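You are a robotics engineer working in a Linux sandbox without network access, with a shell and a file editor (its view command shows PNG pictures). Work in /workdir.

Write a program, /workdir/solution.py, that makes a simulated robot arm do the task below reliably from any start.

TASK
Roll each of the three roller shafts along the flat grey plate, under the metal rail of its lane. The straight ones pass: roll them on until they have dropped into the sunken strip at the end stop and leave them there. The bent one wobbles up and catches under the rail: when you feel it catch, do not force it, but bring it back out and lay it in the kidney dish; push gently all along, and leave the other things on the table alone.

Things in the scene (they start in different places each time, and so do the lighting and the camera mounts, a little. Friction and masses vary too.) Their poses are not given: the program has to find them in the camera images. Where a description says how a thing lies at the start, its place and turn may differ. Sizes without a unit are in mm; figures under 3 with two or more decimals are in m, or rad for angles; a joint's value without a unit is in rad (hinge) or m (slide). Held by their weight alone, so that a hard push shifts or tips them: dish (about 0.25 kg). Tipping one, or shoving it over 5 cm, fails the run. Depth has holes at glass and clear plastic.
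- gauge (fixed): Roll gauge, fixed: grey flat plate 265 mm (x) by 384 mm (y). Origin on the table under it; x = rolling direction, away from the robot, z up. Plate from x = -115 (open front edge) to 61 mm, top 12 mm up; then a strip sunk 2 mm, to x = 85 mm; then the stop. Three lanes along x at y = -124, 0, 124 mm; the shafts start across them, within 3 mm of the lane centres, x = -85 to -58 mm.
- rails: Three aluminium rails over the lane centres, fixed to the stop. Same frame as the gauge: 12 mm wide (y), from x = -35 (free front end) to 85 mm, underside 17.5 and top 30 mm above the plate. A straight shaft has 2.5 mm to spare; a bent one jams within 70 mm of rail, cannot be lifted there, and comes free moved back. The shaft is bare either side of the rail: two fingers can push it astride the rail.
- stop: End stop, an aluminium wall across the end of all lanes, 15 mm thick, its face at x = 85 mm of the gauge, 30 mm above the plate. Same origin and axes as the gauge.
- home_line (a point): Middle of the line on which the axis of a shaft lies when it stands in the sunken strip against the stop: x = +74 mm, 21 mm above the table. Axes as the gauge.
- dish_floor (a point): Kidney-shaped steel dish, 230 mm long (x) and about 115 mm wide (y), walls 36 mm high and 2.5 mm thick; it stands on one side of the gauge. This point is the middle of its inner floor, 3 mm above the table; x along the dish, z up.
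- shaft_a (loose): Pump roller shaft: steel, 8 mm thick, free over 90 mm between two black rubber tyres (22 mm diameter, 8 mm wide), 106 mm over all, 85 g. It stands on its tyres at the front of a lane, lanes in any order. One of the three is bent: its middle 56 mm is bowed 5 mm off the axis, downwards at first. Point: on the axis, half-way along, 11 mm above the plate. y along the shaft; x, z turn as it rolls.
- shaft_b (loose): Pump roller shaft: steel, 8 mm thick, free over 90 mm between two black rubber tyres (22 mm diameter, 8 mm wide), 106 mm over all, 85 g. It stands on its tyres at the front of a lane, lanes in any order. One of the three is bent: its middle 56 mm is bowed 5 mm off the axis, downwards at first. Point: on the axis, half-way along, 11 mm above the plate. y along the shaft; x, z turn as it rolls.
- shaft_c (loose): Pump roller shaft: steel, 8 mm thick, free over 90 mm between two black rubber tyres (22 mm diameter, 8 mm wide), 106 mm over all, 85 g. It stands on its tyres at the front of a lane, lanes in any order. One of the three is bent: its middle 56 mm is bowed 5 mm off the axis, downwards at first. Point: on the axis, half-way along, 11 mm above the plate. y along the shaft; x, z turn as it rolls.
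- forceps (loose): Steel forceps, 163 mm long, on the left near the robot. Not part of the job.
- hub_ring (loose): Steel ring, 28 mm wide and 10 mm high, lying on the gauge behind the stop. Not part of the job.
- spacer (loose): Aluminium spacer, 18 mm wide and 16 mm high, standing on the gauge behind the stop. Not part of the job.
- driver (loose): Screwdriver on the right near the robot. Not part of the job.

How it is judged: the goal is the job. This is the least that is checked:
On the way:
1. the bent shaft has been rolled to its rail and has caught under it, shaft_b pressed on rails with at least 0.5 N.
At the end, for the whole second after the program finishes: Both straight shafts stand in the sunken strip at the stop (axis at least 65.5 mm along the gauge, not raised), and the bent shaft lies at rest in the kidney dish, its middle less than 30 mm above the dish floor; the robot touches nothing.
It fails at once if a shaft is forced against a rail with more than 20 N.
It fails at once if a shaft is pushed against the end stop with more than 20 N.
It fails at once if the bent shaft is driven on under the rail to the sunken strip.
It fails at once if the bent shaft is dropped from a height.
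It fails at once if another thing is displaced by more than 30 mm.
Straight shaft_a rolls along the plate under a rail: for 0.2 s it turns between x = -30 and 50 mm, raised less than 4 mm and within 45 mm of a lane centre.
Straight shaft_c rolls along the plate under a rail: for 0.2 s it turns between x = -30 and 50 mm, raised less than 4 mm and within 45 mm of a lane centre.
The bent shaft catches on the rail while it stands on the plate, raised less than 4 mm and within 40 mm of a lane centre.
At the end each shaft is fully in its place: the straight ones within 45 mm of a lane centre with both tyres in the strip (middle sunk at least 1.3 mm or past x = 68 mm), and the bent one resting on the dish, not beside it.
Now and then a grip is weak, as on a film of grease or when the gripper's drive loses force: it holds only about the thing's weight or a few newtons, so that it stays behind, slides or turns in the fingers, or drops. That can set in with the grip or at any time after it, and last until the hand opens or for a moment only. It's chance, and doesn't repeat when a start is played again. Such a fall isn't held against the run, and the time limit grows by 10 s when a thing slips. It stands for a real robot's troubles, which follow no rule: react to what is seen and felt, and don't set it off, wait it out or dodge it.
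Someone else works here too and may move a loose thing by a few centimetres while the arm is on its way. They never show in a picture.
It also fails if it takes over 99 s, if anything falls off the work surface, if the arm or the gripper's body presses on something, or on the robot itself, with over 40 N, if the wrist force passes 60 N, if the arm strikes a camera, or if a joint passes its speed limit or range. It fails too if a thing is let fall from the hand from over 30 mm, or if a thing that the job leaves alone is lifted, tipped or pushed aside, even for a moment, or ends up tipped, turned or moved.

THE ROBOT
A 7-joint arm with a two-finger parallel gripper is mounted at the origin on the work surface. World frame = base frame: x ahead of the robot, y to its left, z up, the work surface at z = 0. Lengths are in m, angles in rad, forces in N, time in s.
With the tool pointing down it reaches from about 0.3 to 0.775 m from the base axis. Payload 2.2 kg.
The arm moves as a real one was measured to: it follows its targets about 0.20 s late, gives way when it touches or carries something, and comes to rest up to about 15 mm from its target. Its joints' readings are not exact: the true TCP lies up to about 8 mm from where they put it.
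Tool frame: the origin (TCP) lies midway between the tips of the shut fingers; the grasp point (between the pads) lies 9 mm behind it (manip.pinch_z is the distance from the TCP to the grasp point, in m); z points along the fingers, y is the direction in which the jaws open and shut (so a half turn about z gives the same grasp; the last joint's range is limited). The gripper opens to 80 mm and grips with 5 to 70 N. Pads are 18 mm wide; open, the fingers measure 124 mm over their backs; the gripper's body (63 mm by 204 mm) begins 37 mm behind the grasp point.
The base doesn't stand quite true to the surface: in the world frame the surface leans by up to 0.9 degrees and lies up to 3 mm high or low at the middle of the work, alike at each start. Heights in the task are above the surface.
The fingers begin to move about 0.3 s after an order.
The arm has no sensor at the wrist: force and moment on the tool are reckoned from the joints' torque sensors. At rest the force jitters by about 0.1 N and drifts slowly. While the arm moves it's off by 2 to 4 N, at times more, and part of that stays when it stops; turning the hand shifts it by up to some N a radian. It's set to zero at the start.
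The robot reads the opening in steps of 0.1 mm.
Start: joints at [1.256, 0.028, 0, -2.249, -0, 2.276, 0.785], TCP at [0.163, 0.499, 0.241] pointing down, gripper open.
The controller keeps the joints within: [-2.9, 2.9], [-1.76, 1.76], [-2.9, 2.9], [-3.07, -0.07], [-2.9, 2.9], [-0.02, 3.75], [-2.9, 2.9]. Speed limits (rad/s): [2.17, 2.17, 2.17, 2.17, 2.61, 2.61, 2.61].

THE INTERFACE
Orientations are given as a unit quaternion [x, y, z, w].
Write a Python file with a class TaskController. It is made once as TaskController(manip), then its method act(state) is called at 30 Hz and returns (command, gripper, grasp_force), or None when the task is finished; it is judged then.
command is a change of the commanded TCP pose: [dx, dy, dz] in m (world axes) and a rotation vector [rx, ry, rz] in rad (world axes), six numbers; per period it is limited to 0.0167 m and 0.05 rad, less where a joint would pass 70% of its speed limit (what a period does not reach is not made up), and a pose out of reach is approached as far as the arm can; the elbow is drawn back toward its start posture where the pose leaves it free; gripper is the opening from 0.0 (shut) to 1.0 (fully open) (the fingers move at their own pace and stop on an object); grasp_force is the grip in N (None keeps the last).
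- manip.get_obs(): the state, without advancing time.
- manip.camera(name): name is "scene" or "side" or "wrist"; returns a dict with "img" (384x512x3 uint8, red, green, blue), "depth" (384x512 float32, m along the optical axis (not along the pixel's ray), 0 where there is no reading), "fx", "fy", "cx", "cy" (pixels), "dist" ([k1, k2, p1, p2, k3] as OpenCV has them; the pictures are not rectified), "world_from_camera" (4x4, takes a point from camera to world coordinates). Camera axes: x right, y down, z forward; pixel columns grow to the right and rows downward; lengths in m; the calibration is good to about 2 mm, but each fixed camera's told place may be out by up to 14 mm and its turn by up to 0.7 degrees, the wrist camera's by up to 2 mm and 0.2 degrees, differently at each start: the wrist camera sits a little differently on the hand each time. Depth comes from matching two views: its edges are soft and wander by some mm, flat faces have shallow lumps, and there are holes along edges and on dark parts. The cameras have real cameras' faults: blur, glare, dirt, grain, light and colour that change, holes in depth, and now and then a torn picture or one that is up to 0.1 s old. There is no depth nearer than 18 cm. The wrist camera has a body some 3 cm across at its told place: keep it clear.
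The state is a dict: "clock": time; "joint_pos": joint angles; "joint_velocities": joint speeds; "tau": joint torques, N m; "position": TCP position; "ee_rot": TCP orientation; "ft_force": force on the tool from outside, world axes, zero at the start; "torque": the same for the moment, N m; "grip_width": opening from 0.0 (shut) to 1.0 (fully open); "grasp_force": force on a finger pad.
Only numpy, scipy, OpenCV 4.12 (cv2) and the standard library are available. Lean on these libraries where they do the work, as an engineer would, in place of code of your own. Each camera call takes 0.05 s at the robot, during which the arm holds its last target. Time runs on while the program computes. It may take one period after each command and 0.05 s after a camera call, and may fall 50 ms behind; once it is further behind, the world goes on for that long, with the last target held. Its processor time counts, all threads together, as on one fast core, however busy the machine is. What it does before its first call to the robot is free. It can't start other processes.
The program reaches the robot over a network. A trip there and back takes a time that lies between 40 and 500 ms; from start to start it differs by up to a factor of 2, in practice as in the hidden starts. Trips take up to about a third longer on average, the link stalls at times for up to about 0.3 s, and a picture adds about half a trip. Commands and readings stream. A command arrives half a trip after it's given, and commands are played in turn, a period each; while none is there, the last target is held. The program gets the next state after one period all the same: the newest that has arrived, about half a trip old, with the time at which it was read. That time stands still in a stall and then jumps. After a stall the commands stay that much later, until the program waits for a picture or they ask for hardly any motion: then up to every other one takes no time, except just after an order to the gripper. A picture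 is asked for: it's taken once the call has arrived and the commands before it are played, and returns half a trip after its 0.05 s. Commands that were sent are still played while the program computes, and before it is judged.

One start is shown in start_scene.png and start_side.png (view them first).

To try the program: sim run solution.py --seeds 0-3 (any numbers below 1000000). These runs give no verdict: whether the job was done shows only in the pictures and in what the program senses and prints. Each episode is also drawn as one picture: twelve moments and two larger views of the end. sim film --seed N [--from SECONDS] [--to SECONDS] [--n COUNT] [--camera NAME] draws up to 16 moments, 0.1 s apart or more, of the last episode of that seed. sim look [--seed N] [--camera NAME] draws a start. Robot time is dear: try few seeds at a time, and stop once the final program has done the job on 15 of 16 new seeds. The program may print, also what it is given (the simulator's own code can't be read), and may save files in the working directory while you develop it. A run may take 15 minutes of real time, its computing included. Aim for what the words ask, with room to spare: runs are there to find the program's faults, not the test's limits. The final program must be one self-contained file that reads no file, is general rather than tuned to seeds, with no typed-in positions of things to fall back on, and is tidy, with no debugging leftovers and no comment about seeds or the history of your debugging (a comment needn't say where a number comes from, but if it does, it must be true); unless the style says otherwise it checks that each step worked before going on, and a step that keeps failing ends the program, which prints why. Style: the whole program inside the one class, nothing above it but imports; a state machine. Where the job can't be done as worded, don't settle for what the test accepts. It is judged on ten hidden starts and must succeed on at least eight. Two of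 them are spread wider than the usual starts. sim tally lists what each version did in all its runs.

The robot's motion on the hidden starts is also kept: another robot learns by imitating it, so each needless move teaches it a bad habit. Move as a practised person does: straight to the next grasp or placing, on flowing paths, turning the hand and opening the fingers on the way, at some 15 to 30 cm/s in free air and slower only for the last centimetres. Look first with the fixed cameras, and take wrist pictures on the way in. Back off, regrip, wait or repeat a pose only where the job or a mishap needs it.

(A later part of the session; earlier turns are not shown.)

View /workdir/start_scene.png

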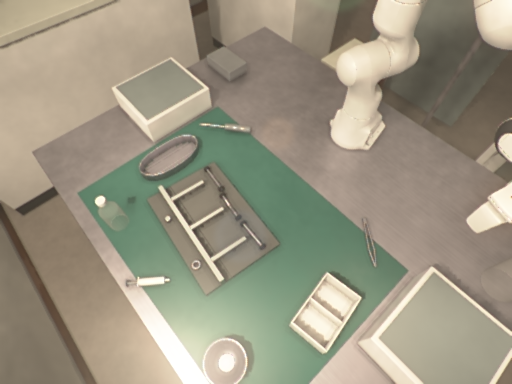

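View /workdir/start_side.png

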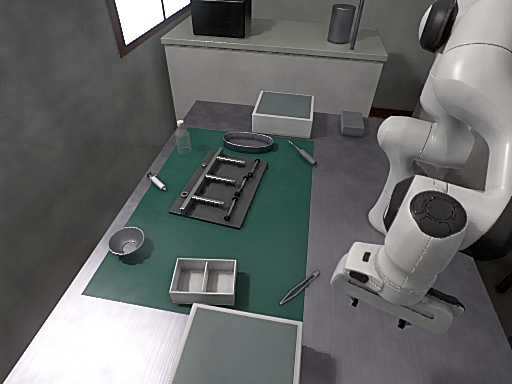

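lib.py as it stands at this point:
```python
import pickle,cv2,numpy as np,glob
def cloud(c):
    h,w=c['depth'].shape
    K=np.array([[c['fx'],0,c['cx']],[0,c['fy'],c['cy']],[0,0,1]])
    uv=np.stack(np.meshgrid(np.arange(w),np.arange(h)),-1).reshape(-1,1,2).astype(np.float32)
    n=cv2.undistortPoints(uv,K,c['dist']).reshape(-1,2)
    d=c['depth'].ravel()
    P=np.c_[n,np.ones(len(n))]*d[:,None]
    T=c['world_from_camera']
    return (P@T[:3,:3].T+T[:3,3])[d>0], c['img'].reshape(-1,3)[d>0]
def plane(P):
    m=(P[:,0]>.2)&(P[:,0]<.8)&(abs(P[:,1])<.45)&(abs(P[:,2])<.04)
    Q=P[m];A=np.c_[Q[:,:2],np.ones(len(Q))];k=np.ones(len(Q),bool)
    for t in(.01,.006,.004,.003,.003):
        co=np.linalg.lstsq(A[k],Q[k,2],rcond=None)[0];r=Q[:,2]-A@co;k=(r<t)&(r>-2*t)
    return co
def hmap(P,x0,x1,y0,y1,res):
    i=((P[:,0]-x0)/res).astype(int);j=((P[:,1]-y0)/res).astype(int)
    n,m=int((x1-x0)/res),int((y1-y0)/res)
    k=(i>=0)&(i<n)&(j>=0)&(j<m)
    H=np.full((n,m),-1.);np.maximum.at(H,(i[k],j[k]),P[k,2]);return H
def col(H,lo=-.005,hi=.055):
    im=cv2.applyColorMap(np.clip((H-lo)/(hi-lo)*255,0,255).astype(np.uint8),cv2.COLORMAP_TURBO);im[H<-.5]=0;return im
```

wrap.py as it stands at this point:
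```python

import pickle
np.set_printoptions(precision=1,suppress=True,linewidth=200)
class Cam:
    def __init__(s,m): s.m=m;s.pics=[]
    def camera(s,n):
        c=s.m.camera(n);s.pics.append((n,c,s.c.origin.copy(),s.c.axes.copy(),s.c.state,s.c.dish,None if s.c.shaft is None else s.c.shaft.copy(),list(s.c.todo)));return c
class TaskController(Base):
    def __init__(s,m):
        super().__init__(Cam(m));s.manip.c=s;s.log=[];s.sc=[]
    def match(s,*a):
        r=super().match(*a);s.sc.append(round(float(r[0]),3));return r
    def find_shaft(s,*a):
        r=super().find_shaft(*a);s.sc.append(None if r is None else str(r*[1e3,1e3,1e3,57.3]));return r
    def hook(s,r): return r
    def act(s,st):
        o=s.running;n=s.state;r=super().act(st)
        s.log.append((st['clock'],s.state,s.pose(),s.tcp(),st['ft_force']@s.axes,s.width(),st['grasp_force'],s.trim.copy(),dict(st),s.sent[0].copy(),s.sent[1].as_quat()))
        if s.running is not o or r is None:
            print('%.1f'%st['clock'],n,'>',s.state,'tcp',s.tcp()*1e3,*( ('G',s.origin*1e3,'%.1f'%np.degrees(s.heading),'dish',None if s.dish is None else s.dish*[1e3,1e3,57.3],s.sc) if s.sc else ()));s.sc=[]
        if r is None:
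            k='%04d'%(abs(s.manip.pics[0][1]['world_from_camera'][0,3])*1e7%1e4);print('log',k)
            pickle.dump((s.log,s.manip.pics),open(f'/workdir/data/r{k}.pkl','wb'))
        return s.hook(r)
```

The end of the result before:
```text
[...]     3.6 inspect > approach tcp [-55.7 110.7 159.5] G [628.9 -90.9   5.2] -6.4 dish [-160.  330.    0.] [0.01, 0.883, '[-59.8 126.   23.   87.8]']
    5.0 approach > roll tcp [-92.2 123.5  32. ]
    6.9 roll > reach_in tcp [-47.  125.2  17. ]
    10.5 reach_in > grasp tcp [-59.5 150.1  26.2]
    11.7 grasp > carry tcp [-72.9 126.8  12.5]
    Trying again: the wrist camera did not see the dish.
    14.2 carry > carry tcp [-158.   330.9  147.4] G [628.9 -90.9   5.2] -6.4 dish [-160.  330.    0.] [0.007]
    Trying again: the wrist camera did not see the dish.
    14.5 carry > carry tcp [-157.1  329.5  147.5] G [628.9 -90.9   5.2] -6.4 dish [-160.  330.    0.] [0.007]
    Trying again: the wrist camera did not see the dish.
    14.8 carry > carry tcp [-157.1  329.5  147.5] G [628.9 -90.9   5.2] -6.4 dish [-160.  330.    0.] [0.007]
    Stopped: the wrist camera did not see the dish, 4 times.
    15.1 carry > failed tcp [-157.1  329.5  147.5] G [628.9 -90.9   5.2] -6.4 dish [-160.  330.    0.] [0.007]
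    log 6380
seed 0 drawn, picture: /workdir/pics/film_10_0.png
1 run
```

```bash
cd /workdir; cat > tr.py <<'E'
import sys,pickle,numpy as np
np.set_printoptions(precision=1,suppress=True,linewidth=200,floatmode='fixed')
log,_=pickle.load(open(f'data/r{sys.argv[1]}.pkl','rb'));a,b,n=float(sys.argv[2]),float(sys.argv[3]),int(sys.argv[4])
for l in [l for l in log if a<=l[0]<=b][::n]: print('%.2f'%l[0],l[1][:5],l[2][:3]*1e3,l[3]*1e3,'F',l[4],'w%.1f g%.0f'%(l[5]*1e3,l[6]),l[7]*1e3)
E
cat > pv.py <<'E'
from lib import *
import sys
ims=[]
for k in sys.argv[1:]:
  k,*sel=k.split(':')
  _,pics=pickle.load(open(f'data/r{k}.pkl','rb'))
  for i,(n,c,o,A,st,dish,sh,todo) in enumerate(pics):
    if n!='wrist' or sel and str(i) not in sel:continue
    P=(cloud(c)[0]-o)@A;m=np.median(P,0)
    h=col(hmap(P,m[0]-.192,m[0]+.1921,m[1]-.192,m[1]+.1921,.002)).repeat(2,0).repeat(2,1)[::-1,::-1]
    im=np.hstack([c['img'][:,:,::-1],h]).copy();cv2.putText(im,f'{k}:{i} {st}',(5,20),0,.7,(0,0,255),2);ims.append(im)
if len(ims)%2:ims.append(ims[0]*0)
cv2.imwrite('o.png',np.vstack([np.hstack(ims[i:i+2]) for i in range(0,len(ims),2)]))
E
python3 tr.py 6380 4.4 12.6 2; python3 pv.py 6380:1:2
```

View /workdir/o.png

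View /workdir/pics/film_10_0.png

```text
4.42 appro [-84.2 124.3  60.9] [-59.9 118.1 143.8] F [ 5.7 -6.4 -0.7] w36.0 g0 [0.0 0.0 0.0]
4.48 appro [-86.1 124.8  50.0] [-63.6 119.0 132.6] F [ 6.7 -6.3  1.1] w36.0 g0 [0.0 0.0 0.0]
4.55 appro [-86.7 125.0  42.1] [-68.6 120.0 117.9] F [ 7.0 -6.7  0.9] w36.0 g0 [0.0 0.0 0.0]
4.61 appro [-86.8 125.0  37.1] [-73.7 121.0 103.2] F [ 5.5 -6.4  0.2] w36.0 g0 [0.0 0.0 0.0]
4.67 appro [-86.8 125.0  33.1] [-78.9 122.1  88.0] F [ 5.1 -6.4 -1.5] w36.0 g0 [0.0 0.0 0.0]
4.74 appro [-86.8 125.0  29.1] [-84.8 123.4  69.5] F [ 5.8 -6.6 -1.2] w36.0 g0 [0.0 0.0 0.0]
4.81 appro [-86.8 125.0  25.1] [-88.4 124.1  55.6] F [ 5.3 -6.4 -1.7] w36.0 g0 [0.0 0.0 0.0]
4.88 appro [-86.8 125.0  21.2] [-90.4 124.3  45.0] F [ 6.0 -6.6 -2.0] w36.0 g0 [0.0 0.0 0.0]
4.95 appro [-86.8 125.0  19.1] [-91.6 123.9  36.8] F [ 6.0 -5.9 -2.3] w36.0 g0 [0.0 0.0 0.0]
5.02 roll [-86.5 125.0  17.5] [-92.2 123.5  32.0] F [ 5.5 -6.3 -2.0] w36.0 g0 [0.0 0.0 0.0]
5.08 roll [-84.8 125.0  17.5] [-92.4 123.1  29.1] F [ 6.1 -6.9 -1.0] w36.0 g0 [0.0 0.0 0.0]
5.14 roll [-81.8 125.0  17.5] [-92.6 122.8  26.5] F [ 5.8 -7.0 -1.2] w36.0 g0 [0.0 0.0 0.0]
5.22 roll [-77.8 125.0  17.5] [-92.8 122.7  23.8] F [ 5.5 -7.5  0.2] w36.0 g0 [0.0 0.0 0.0]
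5.28 roll [-73.8 125.0  17.5] [-93.1 122.6  22.0] F [ 5.5 -7.5 -0.2] w36.0 g0 [0.0 0.0 0.0]
5.35 roll [-69.8 125.0  17.5] [-93.1 122.7  20.1] F [ 5.4 -6.9 -0.6] w36.0 g0 [0.0 0.0 0.0]
5.41 roll [-65.8 125.0  17.5] [-92.4 122.9  19.3] F [ 5.2 -6.9 -0.6] w36.0 g0 [0.0 0.0 0.0]
5.48 roll [-61.8 125.0  17.5] [-89.8 123.2  19.2] F [ 5.1 -7.2 -1.0] w36.0 g0 [0.0 0.0 0.0]
5.55 roll [-58.1 125.0  17.5] [-86.3 123.5  19.6] F [ 5.3 -7.0 -1.0] w36.0 g0 [ 0.0  0.1 -0.1]
5.62 roll [-55.8 125.0  17.5] [-82.1 123.8  20.0] F [ 4.6 -7.0 -1.1] w36.0 g0 [ 0.0  0.2 -0.3]
5.68 roll [-54.6 125.0  17.5] [-77.7 124.0  20.3] F [ 5.3 -7.6 -1.2] w36.0 g0 [ 0.0  0.2 -0.5]
5.75 roll [-53.5 125.0  17.5] [-73.5 124.1  20.4] F [ 5.9 -7.3 -0.7] w36.0 g0 [ 0.0  0.3 -0.7]
5.80 roll [-52.5 125.0  17.5] [-70.6 124.2  20.3] F [ 5.2 -6.8 -0.8] w36.0 g0 [ 0.0  0.4 -1.0]
5.88 roll [-51.4 125.0  17.5] [-66.1 124.3  20.0] F [ 6.2 -6.5 -1.0] w36.0 g0 [ 0.1  0.4 -1.2]
5.95 roll [-50.3 125.0  17.5] [-63.1 124.4  19.6] F [ 6.4 -7.0 -1.2] w36.0 g0 [ 0.1  0.5 -1.3]
6.02 roll [-49.3 125.0  17.5] [-60.9 124.5  19.1] F [ 5.9 -6.4 -1.0] w36.0 g0 [ 0.1  0.5 -1.5]
6.08 roll [-48.2 125.0  17.5] [-59.3 124.6  18.5] F [ 5.8 -6.0 -1.5] w36.0 g0 [ 0.1  0.6 -1.6]
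6.14 roll [-47.1 125.0  17.5] [-58.2 124.8  18.1] F [ 5.8 -6.1 -1.4] w36.0 g0 [ 0.1  0.6 -1.6]
6.21 roll [-46.1 125.0  17.5] [-57.0 124.9  17.6] F [ 6.2 -6.4 -1.4] w36.0 g0 [ 0.1  0.6 -1.7]
6.28 roll [-45.0 125.0  17.5] [-55.8 125.0  17.3] F [ 6.1 -6.3 -1.8] w36.0 g0 [ 0.1  0.6 -1.6]
6.35 roll [-43.9 125.0  17.5] [-54.7 125.1  17.0] F [ 6.3 -5.9 -1.5] w36.0 g0 [ 0.1  0.6 -1.6]
6.41 roll [-42.9 125.0  17.5] [-53.8 125.1  16.9] F [ 6.4 -6.2 -1.4] w36.0 g0 [ 0.1  0.6 -1.6]
6.47 roll [-41.8 125.0  17.5] [-52.8 125.1  16.9] F [ 6.0 -6.1 -1.2] w36.0 g0 [ 0.1  0.6 -1.5]
6.54 roll [-40.7 125.0  17.5] [-51.6 125.2  16.9] F [ 6.1 -6.2 -1.2] w36.0 g0 [ 0.1  0.6 -1.5]
6.61 roll [-39.7 125.0  17.5] [-50.5 125.2  16.9] F [ 6.0 -6.1 -1.3] w36.0 g0 [ 0.1  0.5 -1.4]
6.68 roll [-38.6 125.0  17.5] [-49.2 125.2  16.9] F [ 5.9 -5.7 -1.2] w36.0 g0 [ 0.1  0.5 -1.4]
6.75 roll [-37.5 125.0  17.5] [-48.1 125.2  17.0] F [ 5.8 -5.5 -1.2] w36.0 g0 [ 0.1  0.5 -1.3]
6.82 roll [-36.5 125.0  17.5] [-47.2 125.2  17.0] F [ 4.1 -5.6 -0.7] w36.0 g1 [ 0.1  0.5 -1.3]
6.88 roll [-35.4 125.0  17.5] [-47.1 125.2  16.9] F [ 3.4 -5.4 -0.4] w36.0 g1 [ 0.1  0.5 -1.2]
6.94 reach [-51.0 125.0  18.4] [-47.0 125.2  17.0] F [ 3.3 -5.6 -0.8] w36.0 g1 [ 0.1  0.5 -1.2]
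7.01 reach [-51.0 125.0  21.1] [-46.6 125.1  17.0] F [ 3.8 -5.7 -2.1] w36.0 g1 [ 0.1  0.5 -1.2]
7.08 reach [-51.0 125.0  27.2] [-46.3 125.0  16.7] F [ 1.7 -5.7  0.5] w36.0 g2 [ 0.1  0.5 -1.2]
7.15 reach [-51.0 125.0  36.6] [-46.3 125.1  16.7] F [ 2.3 -5.6  0.1] w36.0 g2 [ 0.1  0.5 -1.2]
7.22 reach [-51.0 125.0  47.5] [-46.9 125.2  16.4] F [ 5.2 -5.2 -1.5] w36.0 g0 [ 0.1  0.5 -1.2]
7.28 reach [-50.9 125.2  55.2] [-47.1 125.4  16.3] F [ 6.0 -5.2 -1.9] w36.0 g0 [ 0.1  0.5 -1.2]
7.35 reach [-50.6 125.6  59.2] [-47.0 125.8  16.5] F [ 5.7 -5.6 -2.3] w36.0 g0 [ 0.1  0.5 -1.2]
7.42 reach [-50.1 126.4  60.0] [-46.4 126.1  17.9] F [ 4.9 -6.1 -3.5] w36.0 g1 [ 0.1  0.5 -1.2]
7.46 reach [-49.5 127.3  60.0] [-46.1 126.3  19.9] F [ 4.7 -6.3 -4.6] w36.0 g1 [ 0.1  0.5 -1.2]
7.55 reach [-48.6 128.5  60.0] [-45.4 126.9  27.3] F [ 6.6 -5.1 -3.5] w36.0 g0 [ 0.1  0.5 -1.2]
7.62 reach [-47.7 129.9  60.0] [-43.2 127.7  35.5] F [ 7.9 -5.1 -2.5] w36.0 g0 [ 0.1  0.5 -1.2]
7.66 reach [-46.7 131.3  60.0] [-41.9 128.4  40.8] F [ 7.9 -5.2 -1.9] w34.9 g0 [ 0.1  0.5 -1.2]
7.74 reach [-45.8 132.7  60.0] [-40.3 130.1  49.3] F [ 7.6 -4.2 -1.8] w29.7 g0 [ 0.1  0.5 -1.2]
7.81 reach [-44.8 134.1  60.0] [-39.7 131.4  53.3] F [ 7.7 -4.3 -1.7] w28.4 g0 [ 0.1  0.5 -1.2]
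7.88 reach [-43.9 135.6  60.0] [-39.7 132.7  55.1] F [ 7.3 -4.4 -0.6] w28.0 g0 [ 0.1  0.5 -1.2]
7.95 reach [-42.9 137.0  60.0] [-40.1 133.8  55.0] F [ 6.6 -4.4 -1.8] w28.0 g0 [ 0.1  0.5 -1.2]
8.02 reach [-41.9 138.4  60.0] [-40.5 134.7  54.9] F [ 6.5 -4.2 -0.8] w28.0 g0 [ 0.1  0.5 -1.2]
8.08 reach [-41.0 139.8  60.0] [-40.8 135.7  54.9] F [ 6.7 -2.7 -0.9] w28.0 g0 [ 0.1  0.5 -1.2]
8.15 reach [-40.0 141.2  60.0] [-41.0 136.6  55.0] F [ 5.8 -2.8 -0.7] w28.0 g0 [ 0.1  0.5 -1.2]
8.21 reach [-39.1 142.6  60.0] [-41.3 137.6  55.1] F [ 4.7 -3.0  0.0] w28.0 g0 [ 0.1  0.5 -1.2]
8.28 reach [-38.1 144.0  60.0] [-41.5 138.7  55.4] F [ 3.9 -2.8  0.2] w28.0 g0 [ 0.1  0.5 -1.2]
8.34 reach [-37.2 145.4  60.0] [-41.7 139.9  55.7] F [ 3.1 -3.2  1.1] w28.0 g0 [ 0.1  0.5 -1.2]
8.42 reach [-36.2 146.8  60.0] [-41.7 141.3  56.4] F [ 1.6 -2.1  0.1] w28.0 g0 [ 0.1  0.5 -1.2]
8.47 reach [-35.4 147.9  60.0] [-41.5 142.5  57.1] F [ 2.6 -1.8 -0.4] w28.0 g0 [ 0.1  0.5 -1.2]
8.54 reach [-34.8 148.8  60.0] [-41.1 143.8  58.1] F [ 1.9 -0.2 -0.6] w28.0 g0 [ 0.1  0.5 -1.2]
8.60 reach [-34.4 149.5  58.6] [-40.5 145.0  58.8] F [ 1.4 -1.2 -1.4] w28.0 g0 [ 0.1  0.5 -1.2]
8.68 reach [-34.1 149.9  53.7] [-39.7 146.6  59.4] F [ 0.0 -0.8 -0.8] w28.0 g0 [ 0.1  0.5 -1.2]
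8.75 reach [-34.0 150.0  46.1] [-38.8 148.0  59.7] F [-0.2  0.3 -1.0] w28.0 g0 [ 0.1  0.5 -1.2]
8.82 reach [-34.0 150.0  40.6] [-38.0 149.1  59.7] F [-1.5  0.5 -1.0] w28.0 g0 [ 0.1  0.5 -1.2]
8.88 reach [-34.0 150.0  36.6] [-37.2 149.9  59.4] F [-1.8  0.8 -0.6] w28.0 g0 [ 0.1  0.5 -1.2]
8.94 reach [-34.0 150.0  32.6] [-36.7 150.3  58.5] F [-2.7 -0.0  0.4] w28.0 g0 [ 0.1  0.5 -1.2]
9.00 reach [-34.0 150.0  28.6] [-36.7 150.4  56.5] F [-2.6 -0.6  1.3] w28.0 g0 [ 0.1  0.5 -1.2]
9.08 reach [-34.0 150.0  24.6] [-37.7 150.5  51.2] F [-3.6 -1.2  0.7] w28.0 g0 [ 0.1  0.5 -1.2]
9.14 reach [-34.0 150.0  20.6] [-38.7 150.7  46.7] F [-2.8 -0.5  0.1] w28.0 g0 [ 0.1  0.5 -1.2]
9.21 reach [-34.0 150.0  18.0] [-39.5 150.8  41.5] F [-2.9 -0.5  0.8] w28.0 g0 [ 0.1  0.5 -1.2]
9.28 reach [-34.0 150.0  17.0] [-39.8 150.7  35.9] F [-2.9 -0.1  1.8] w28.0 g0 [ 0.1  0.5 -1.2]
9.35 reach [-35.8 150.0  17.0] [-39.7 150.2  31.4] F [-1.8  0.4  1.0] w28.0 g0 [ 0.1  0.5 -1.2]
9.42 reach [-39.4 150.0  17.0] [-39.6 149.7  27.1] F [-2.4 -0.1  0.3] w28.0 g0 [ 0.1  0.5 -1.2]
9.45 reach [-43.4 150.0  17.0] [-39.4 149.5  25.2] F [-5.0  0.1 15.1] w28.0 g9 [ 0.1  0.5 -1.2]
9.55 reach [-47.4 150.0  17.0] [-36.5 149.5  25.9] F [-2.2  0.0  1.8] w28.0 g1 [ 0.1  0.5 -1.2]
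9.62 reach [-51.4 150.0  17.0] [-36.1 149.7  25.5] F [-2.9 -0.9  5.9] w28.0 g3 [ 0.1  0.5 -1.2]
9.68 reach [-55.4 150.0  17.0] [-35.8 149.7  25.5] F [-3.1 -1.7  7.1] w28.0 g4 [ 0.1  0.5 -1.2]
9.75 reach [-59.4 150.0  17.0] [-35.5 149.8  25.5] F [-3.2 -2.1  7.9] w28.0 g4 [ 0.1  0.5 -1.2]
9.82 reach [-63.4 150.0  17.0] [-35.2 149.8  25.4] F [-2.9 -2.2  9.1] w28.0 g5 [ 0.1  0.5 -1.2]
9.88 reach [-67.4 150.0  17.0] [-35.3 149.9  25.5] F [-2.0 -2.5  9.2] w28.0 g5 [ 0.1  0.5 -1.7]
9.94 reach [-71.3 149.6  17.0] [-36.0 149.9  25.5] F [-1.5 -2.5 10.1] w28.0 g5 [ 0.1  0.5 -2.2]
10.02 reach [-74.9 148.0  17.0] [-38.0 150.0  25.6] F [-1.7 -3.1  9.8] w28.0 g5 [ 0.1  0.5 -2.7]
10.08 reach [-77.2 144.8  17.0] [-40.7 150.1  25.6] F [-1.0 -1.9 10.0] w28.0 g5 [ 0.1  0.5 -3.1]
10.14 reach [-78.0 140.9  17.0] [-43.5 150.2  25.7] F [-0.3 -1.4 10.5] w28.0 g5 [ 0.1  0.5 -3.6]
10.22 reach [-78.0 136.9  17.0] [-47.5 150.3  25.7] F [-0.3 -2.1 10.3] w28.0 g5 [ 0.1  0.5 -4.1]
10.28 reach [-78.0 132.9  17.0] [-50.6 150.3  25.7] F [ 0.2 -2.4 10.7] w28.0 g6 [ 0.1  0.4 -4.6]
10.35 reach [-78.0 128.9  17.0] [-54.4 150.3  25.9] F [ 0.2 -0.7 11.0] w28.0 g5 [ 0.1  0.4 -5.1]
10.40 reach [-78.0 126.7  17.0] [-56.7 150.2  26.1] F [ 0.1  1.3 10.9] w28.0 g5 [ 0.1  0.4 -5.5]
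10.47 grasp [-78.0 126.0  15.0] [-59.5 150.1  26.2] F [-0.0  4.0 10.5] w28.0 g5 [ 0.1  0.4 -5.8]
10.54 grasp [-78.0 126.0  15.0] [-61.3 149.9  26.2] F [-0.8  5.5 10.7] w28.0 g5 [ 0.1  0.4 -5.8]
10.62 grasp [-78.0 126.0  15.0] [-62.7 149.4  26.1] F [-1.0  6.2 11.1] w28.0 g5 [ 0.1  0.4 -5.8]
10.67 grasp [-78.0 126.0  15.0] [-63.6 148.2  25.8] F [-1.1  5.5 11.0] w28.0 g5 [ 0.1  0.4 -5.8]
10.74 grasp [-78.0 126.0  15.0] [-66.3 143.6  23.3] F [-1.4  2.3  1.5] w28.0 g0 [ 0.1  0.4 -5.8]
10.81 grasp [-78.0 126.0  15.0] [-70.1 136.3  18.5] F [-2.6  0.5  1.1] w28.0 g0 [ 0.1  0.4 -5.8]
10.88 grasp [-78.0 126.0  15.0] [-73.3 129.8  13.4] F [-3.0  0.8  1.0] w28.0 g0 [ 0.1  0.4 -5.8]
10.94 grasp [-78.0 126.0  15.0] [-73.7 129.0  12.6] F [-3.2  2.0  3.0] w28.0 g1 [ 0.1  0.4 -5.7]
11.00 grasp [-78.0 126.0  15.0] [-73.6 129.0  12.6] F [-3.4  1.9  3.8] w28.0 g2 [ 0.1  0.4 -5.5]
11.08 grasp [-78.0 126.0  15.0] [-73.6 129.0  12.6] F [-3.6  1.9  3.9] w28.0 g2 [ 0.1  0.4 -5.3]
11.12 grasp [-78.0 126.0  15.0] [-73.6 129.0  12.6] F [-3.7  2.0  4.1] w28.0 g2 [ 0.1  0.4 -5.1]
11.21 grasp [-78.0 126.0  15.0] [-73.6 128.9  12.6] F [-3.8  2.1  4.3] w28.0 g2 [ 0.1  0.4 -4.9]
11.28 grasp [-78.0 126.0  15.0] [-73.6 128.9  12.6] F [-4.3  2.0  4.7] w28.0 g2 [ 0.1  0.4 -4.7]
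11.34 grasp [-78.0 126.0  15.0] [-73.6 128.9  12.5] F [-4.6  1.9  5.5] w28.0 g3 [ 0.1  0.4 -4.5]
11.42 grasp [-78.0 126.0  15.0] [-73.6 128.9  12.5] F [-4.8  1.7  5.8] w28.0 g3 [ 0.1  0.5 -4.3]
11.47 grasp [-78.0 126.0  15.0] [-73.2 128.8  12.6] F [-1.8  1.7  0.5] w25.8 g1 [ 0.1  0.5 -4.1]
11.54 grasp [-78.0 126.0  15.0] [-73.1 128.0  12.6] F [-1.9  1.7  0.9] w20.3 g1 [ 0.1  0.5 -3.9]
11.62 grasp [-78.0 126.0  15.0] [-72.9 127.3  12.5] F [-2.1  1.8  0.9] w13.2 g1 [ 0.1  0.5 -3.7]
11.67 grasp [-78.0 126.0  15.0] [-72.9 126.9  12.5] F [-2.3  1.7  1.0] w8.3 g1 [ 0.1  0.5 -3.5]
11.75 carry [-78.0 126.0  16.8] [-72.9 126.8  12.4] F [-2.3  1.7  1.9] w7.0 g40 [ 0.1  0.5 -3.5]
11.79 carry [-78.0 126.0  21.2] [-72.9 126.8  12.4] F [-2.4  1.6  2.4] w7.0 g40 [ 0.1  0.5 -3.5]
11.88 carry [-78.0 126.0  29.0] [-72.9 126.8  12.4] F [-3.0  1.4  3.8] w7.0 g41 [ 0.1  0.5 -3.5]
11.93 carry [-78.0 126.0  39.9] [-72.9 126.8  12.4] F [-3.1  1.4  4.2] w7.0 g41 [ 0.1  0.5 -3.5]
11.99 carry [-78.0 126.0  53.9] [-72.9 126.8  12.4] F [-2.9  1.4  3.6] w7.0 g41 [ 0.1  0.5 -3.5]
12.08 carry [-78.5 127.2  68.8] [-72.8 126.8  12.5] F [-2.5  1.4  1.2] w7.0 g40 [ 0.1  0.5 -3.5]
12.15 carry [-79.7 130.3  80.5] [-72.7 126.9  12.7] F [-2.8  1.5 -1.5] w7.0 g39 [ 0.1  0.5 -3.5]
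12.22 carry [-81.8 135.4  89.3] [-72.2 127.2  13.7] F [-3.4  1.3 -2.5] w7.0 g39 [ 0.1  0.5 -3.5]
12.28 carry [-84.6 142.5  95.3] [-70.7 127.5  17.3] F [-4.0  1.4 -3.1] w7.0 g39 [ 0.1  0.5 -3.5]
12.35 carry [-88.3 151.6  98.8] [-69.1 127.7  24.5] F [-4.0  1.9 -2.6] w7.0 g39 [ 0.1  0.5 -3.5]
12.41 carry [-92.1 161.0 102.0] [-67.5 128.0  33.9] F [-4.0  0.7 -3.7] w7.0 g39 [ 0.1  0.5 -3.5]
12.48 carry [-95.9 170.5 105.3] [-65.9 129.4  48.7] F [-0.7  0.5 -1.9] w7.0 g39 [ 0.1  0.5 -3.5]
12.53 carry [-99.7 179.9 108.5] [-65.5 131.2  59.0] F [-0.9  0.8 -2.1] w7.0 g39 [ 0.1  0.5 -3.5]
```

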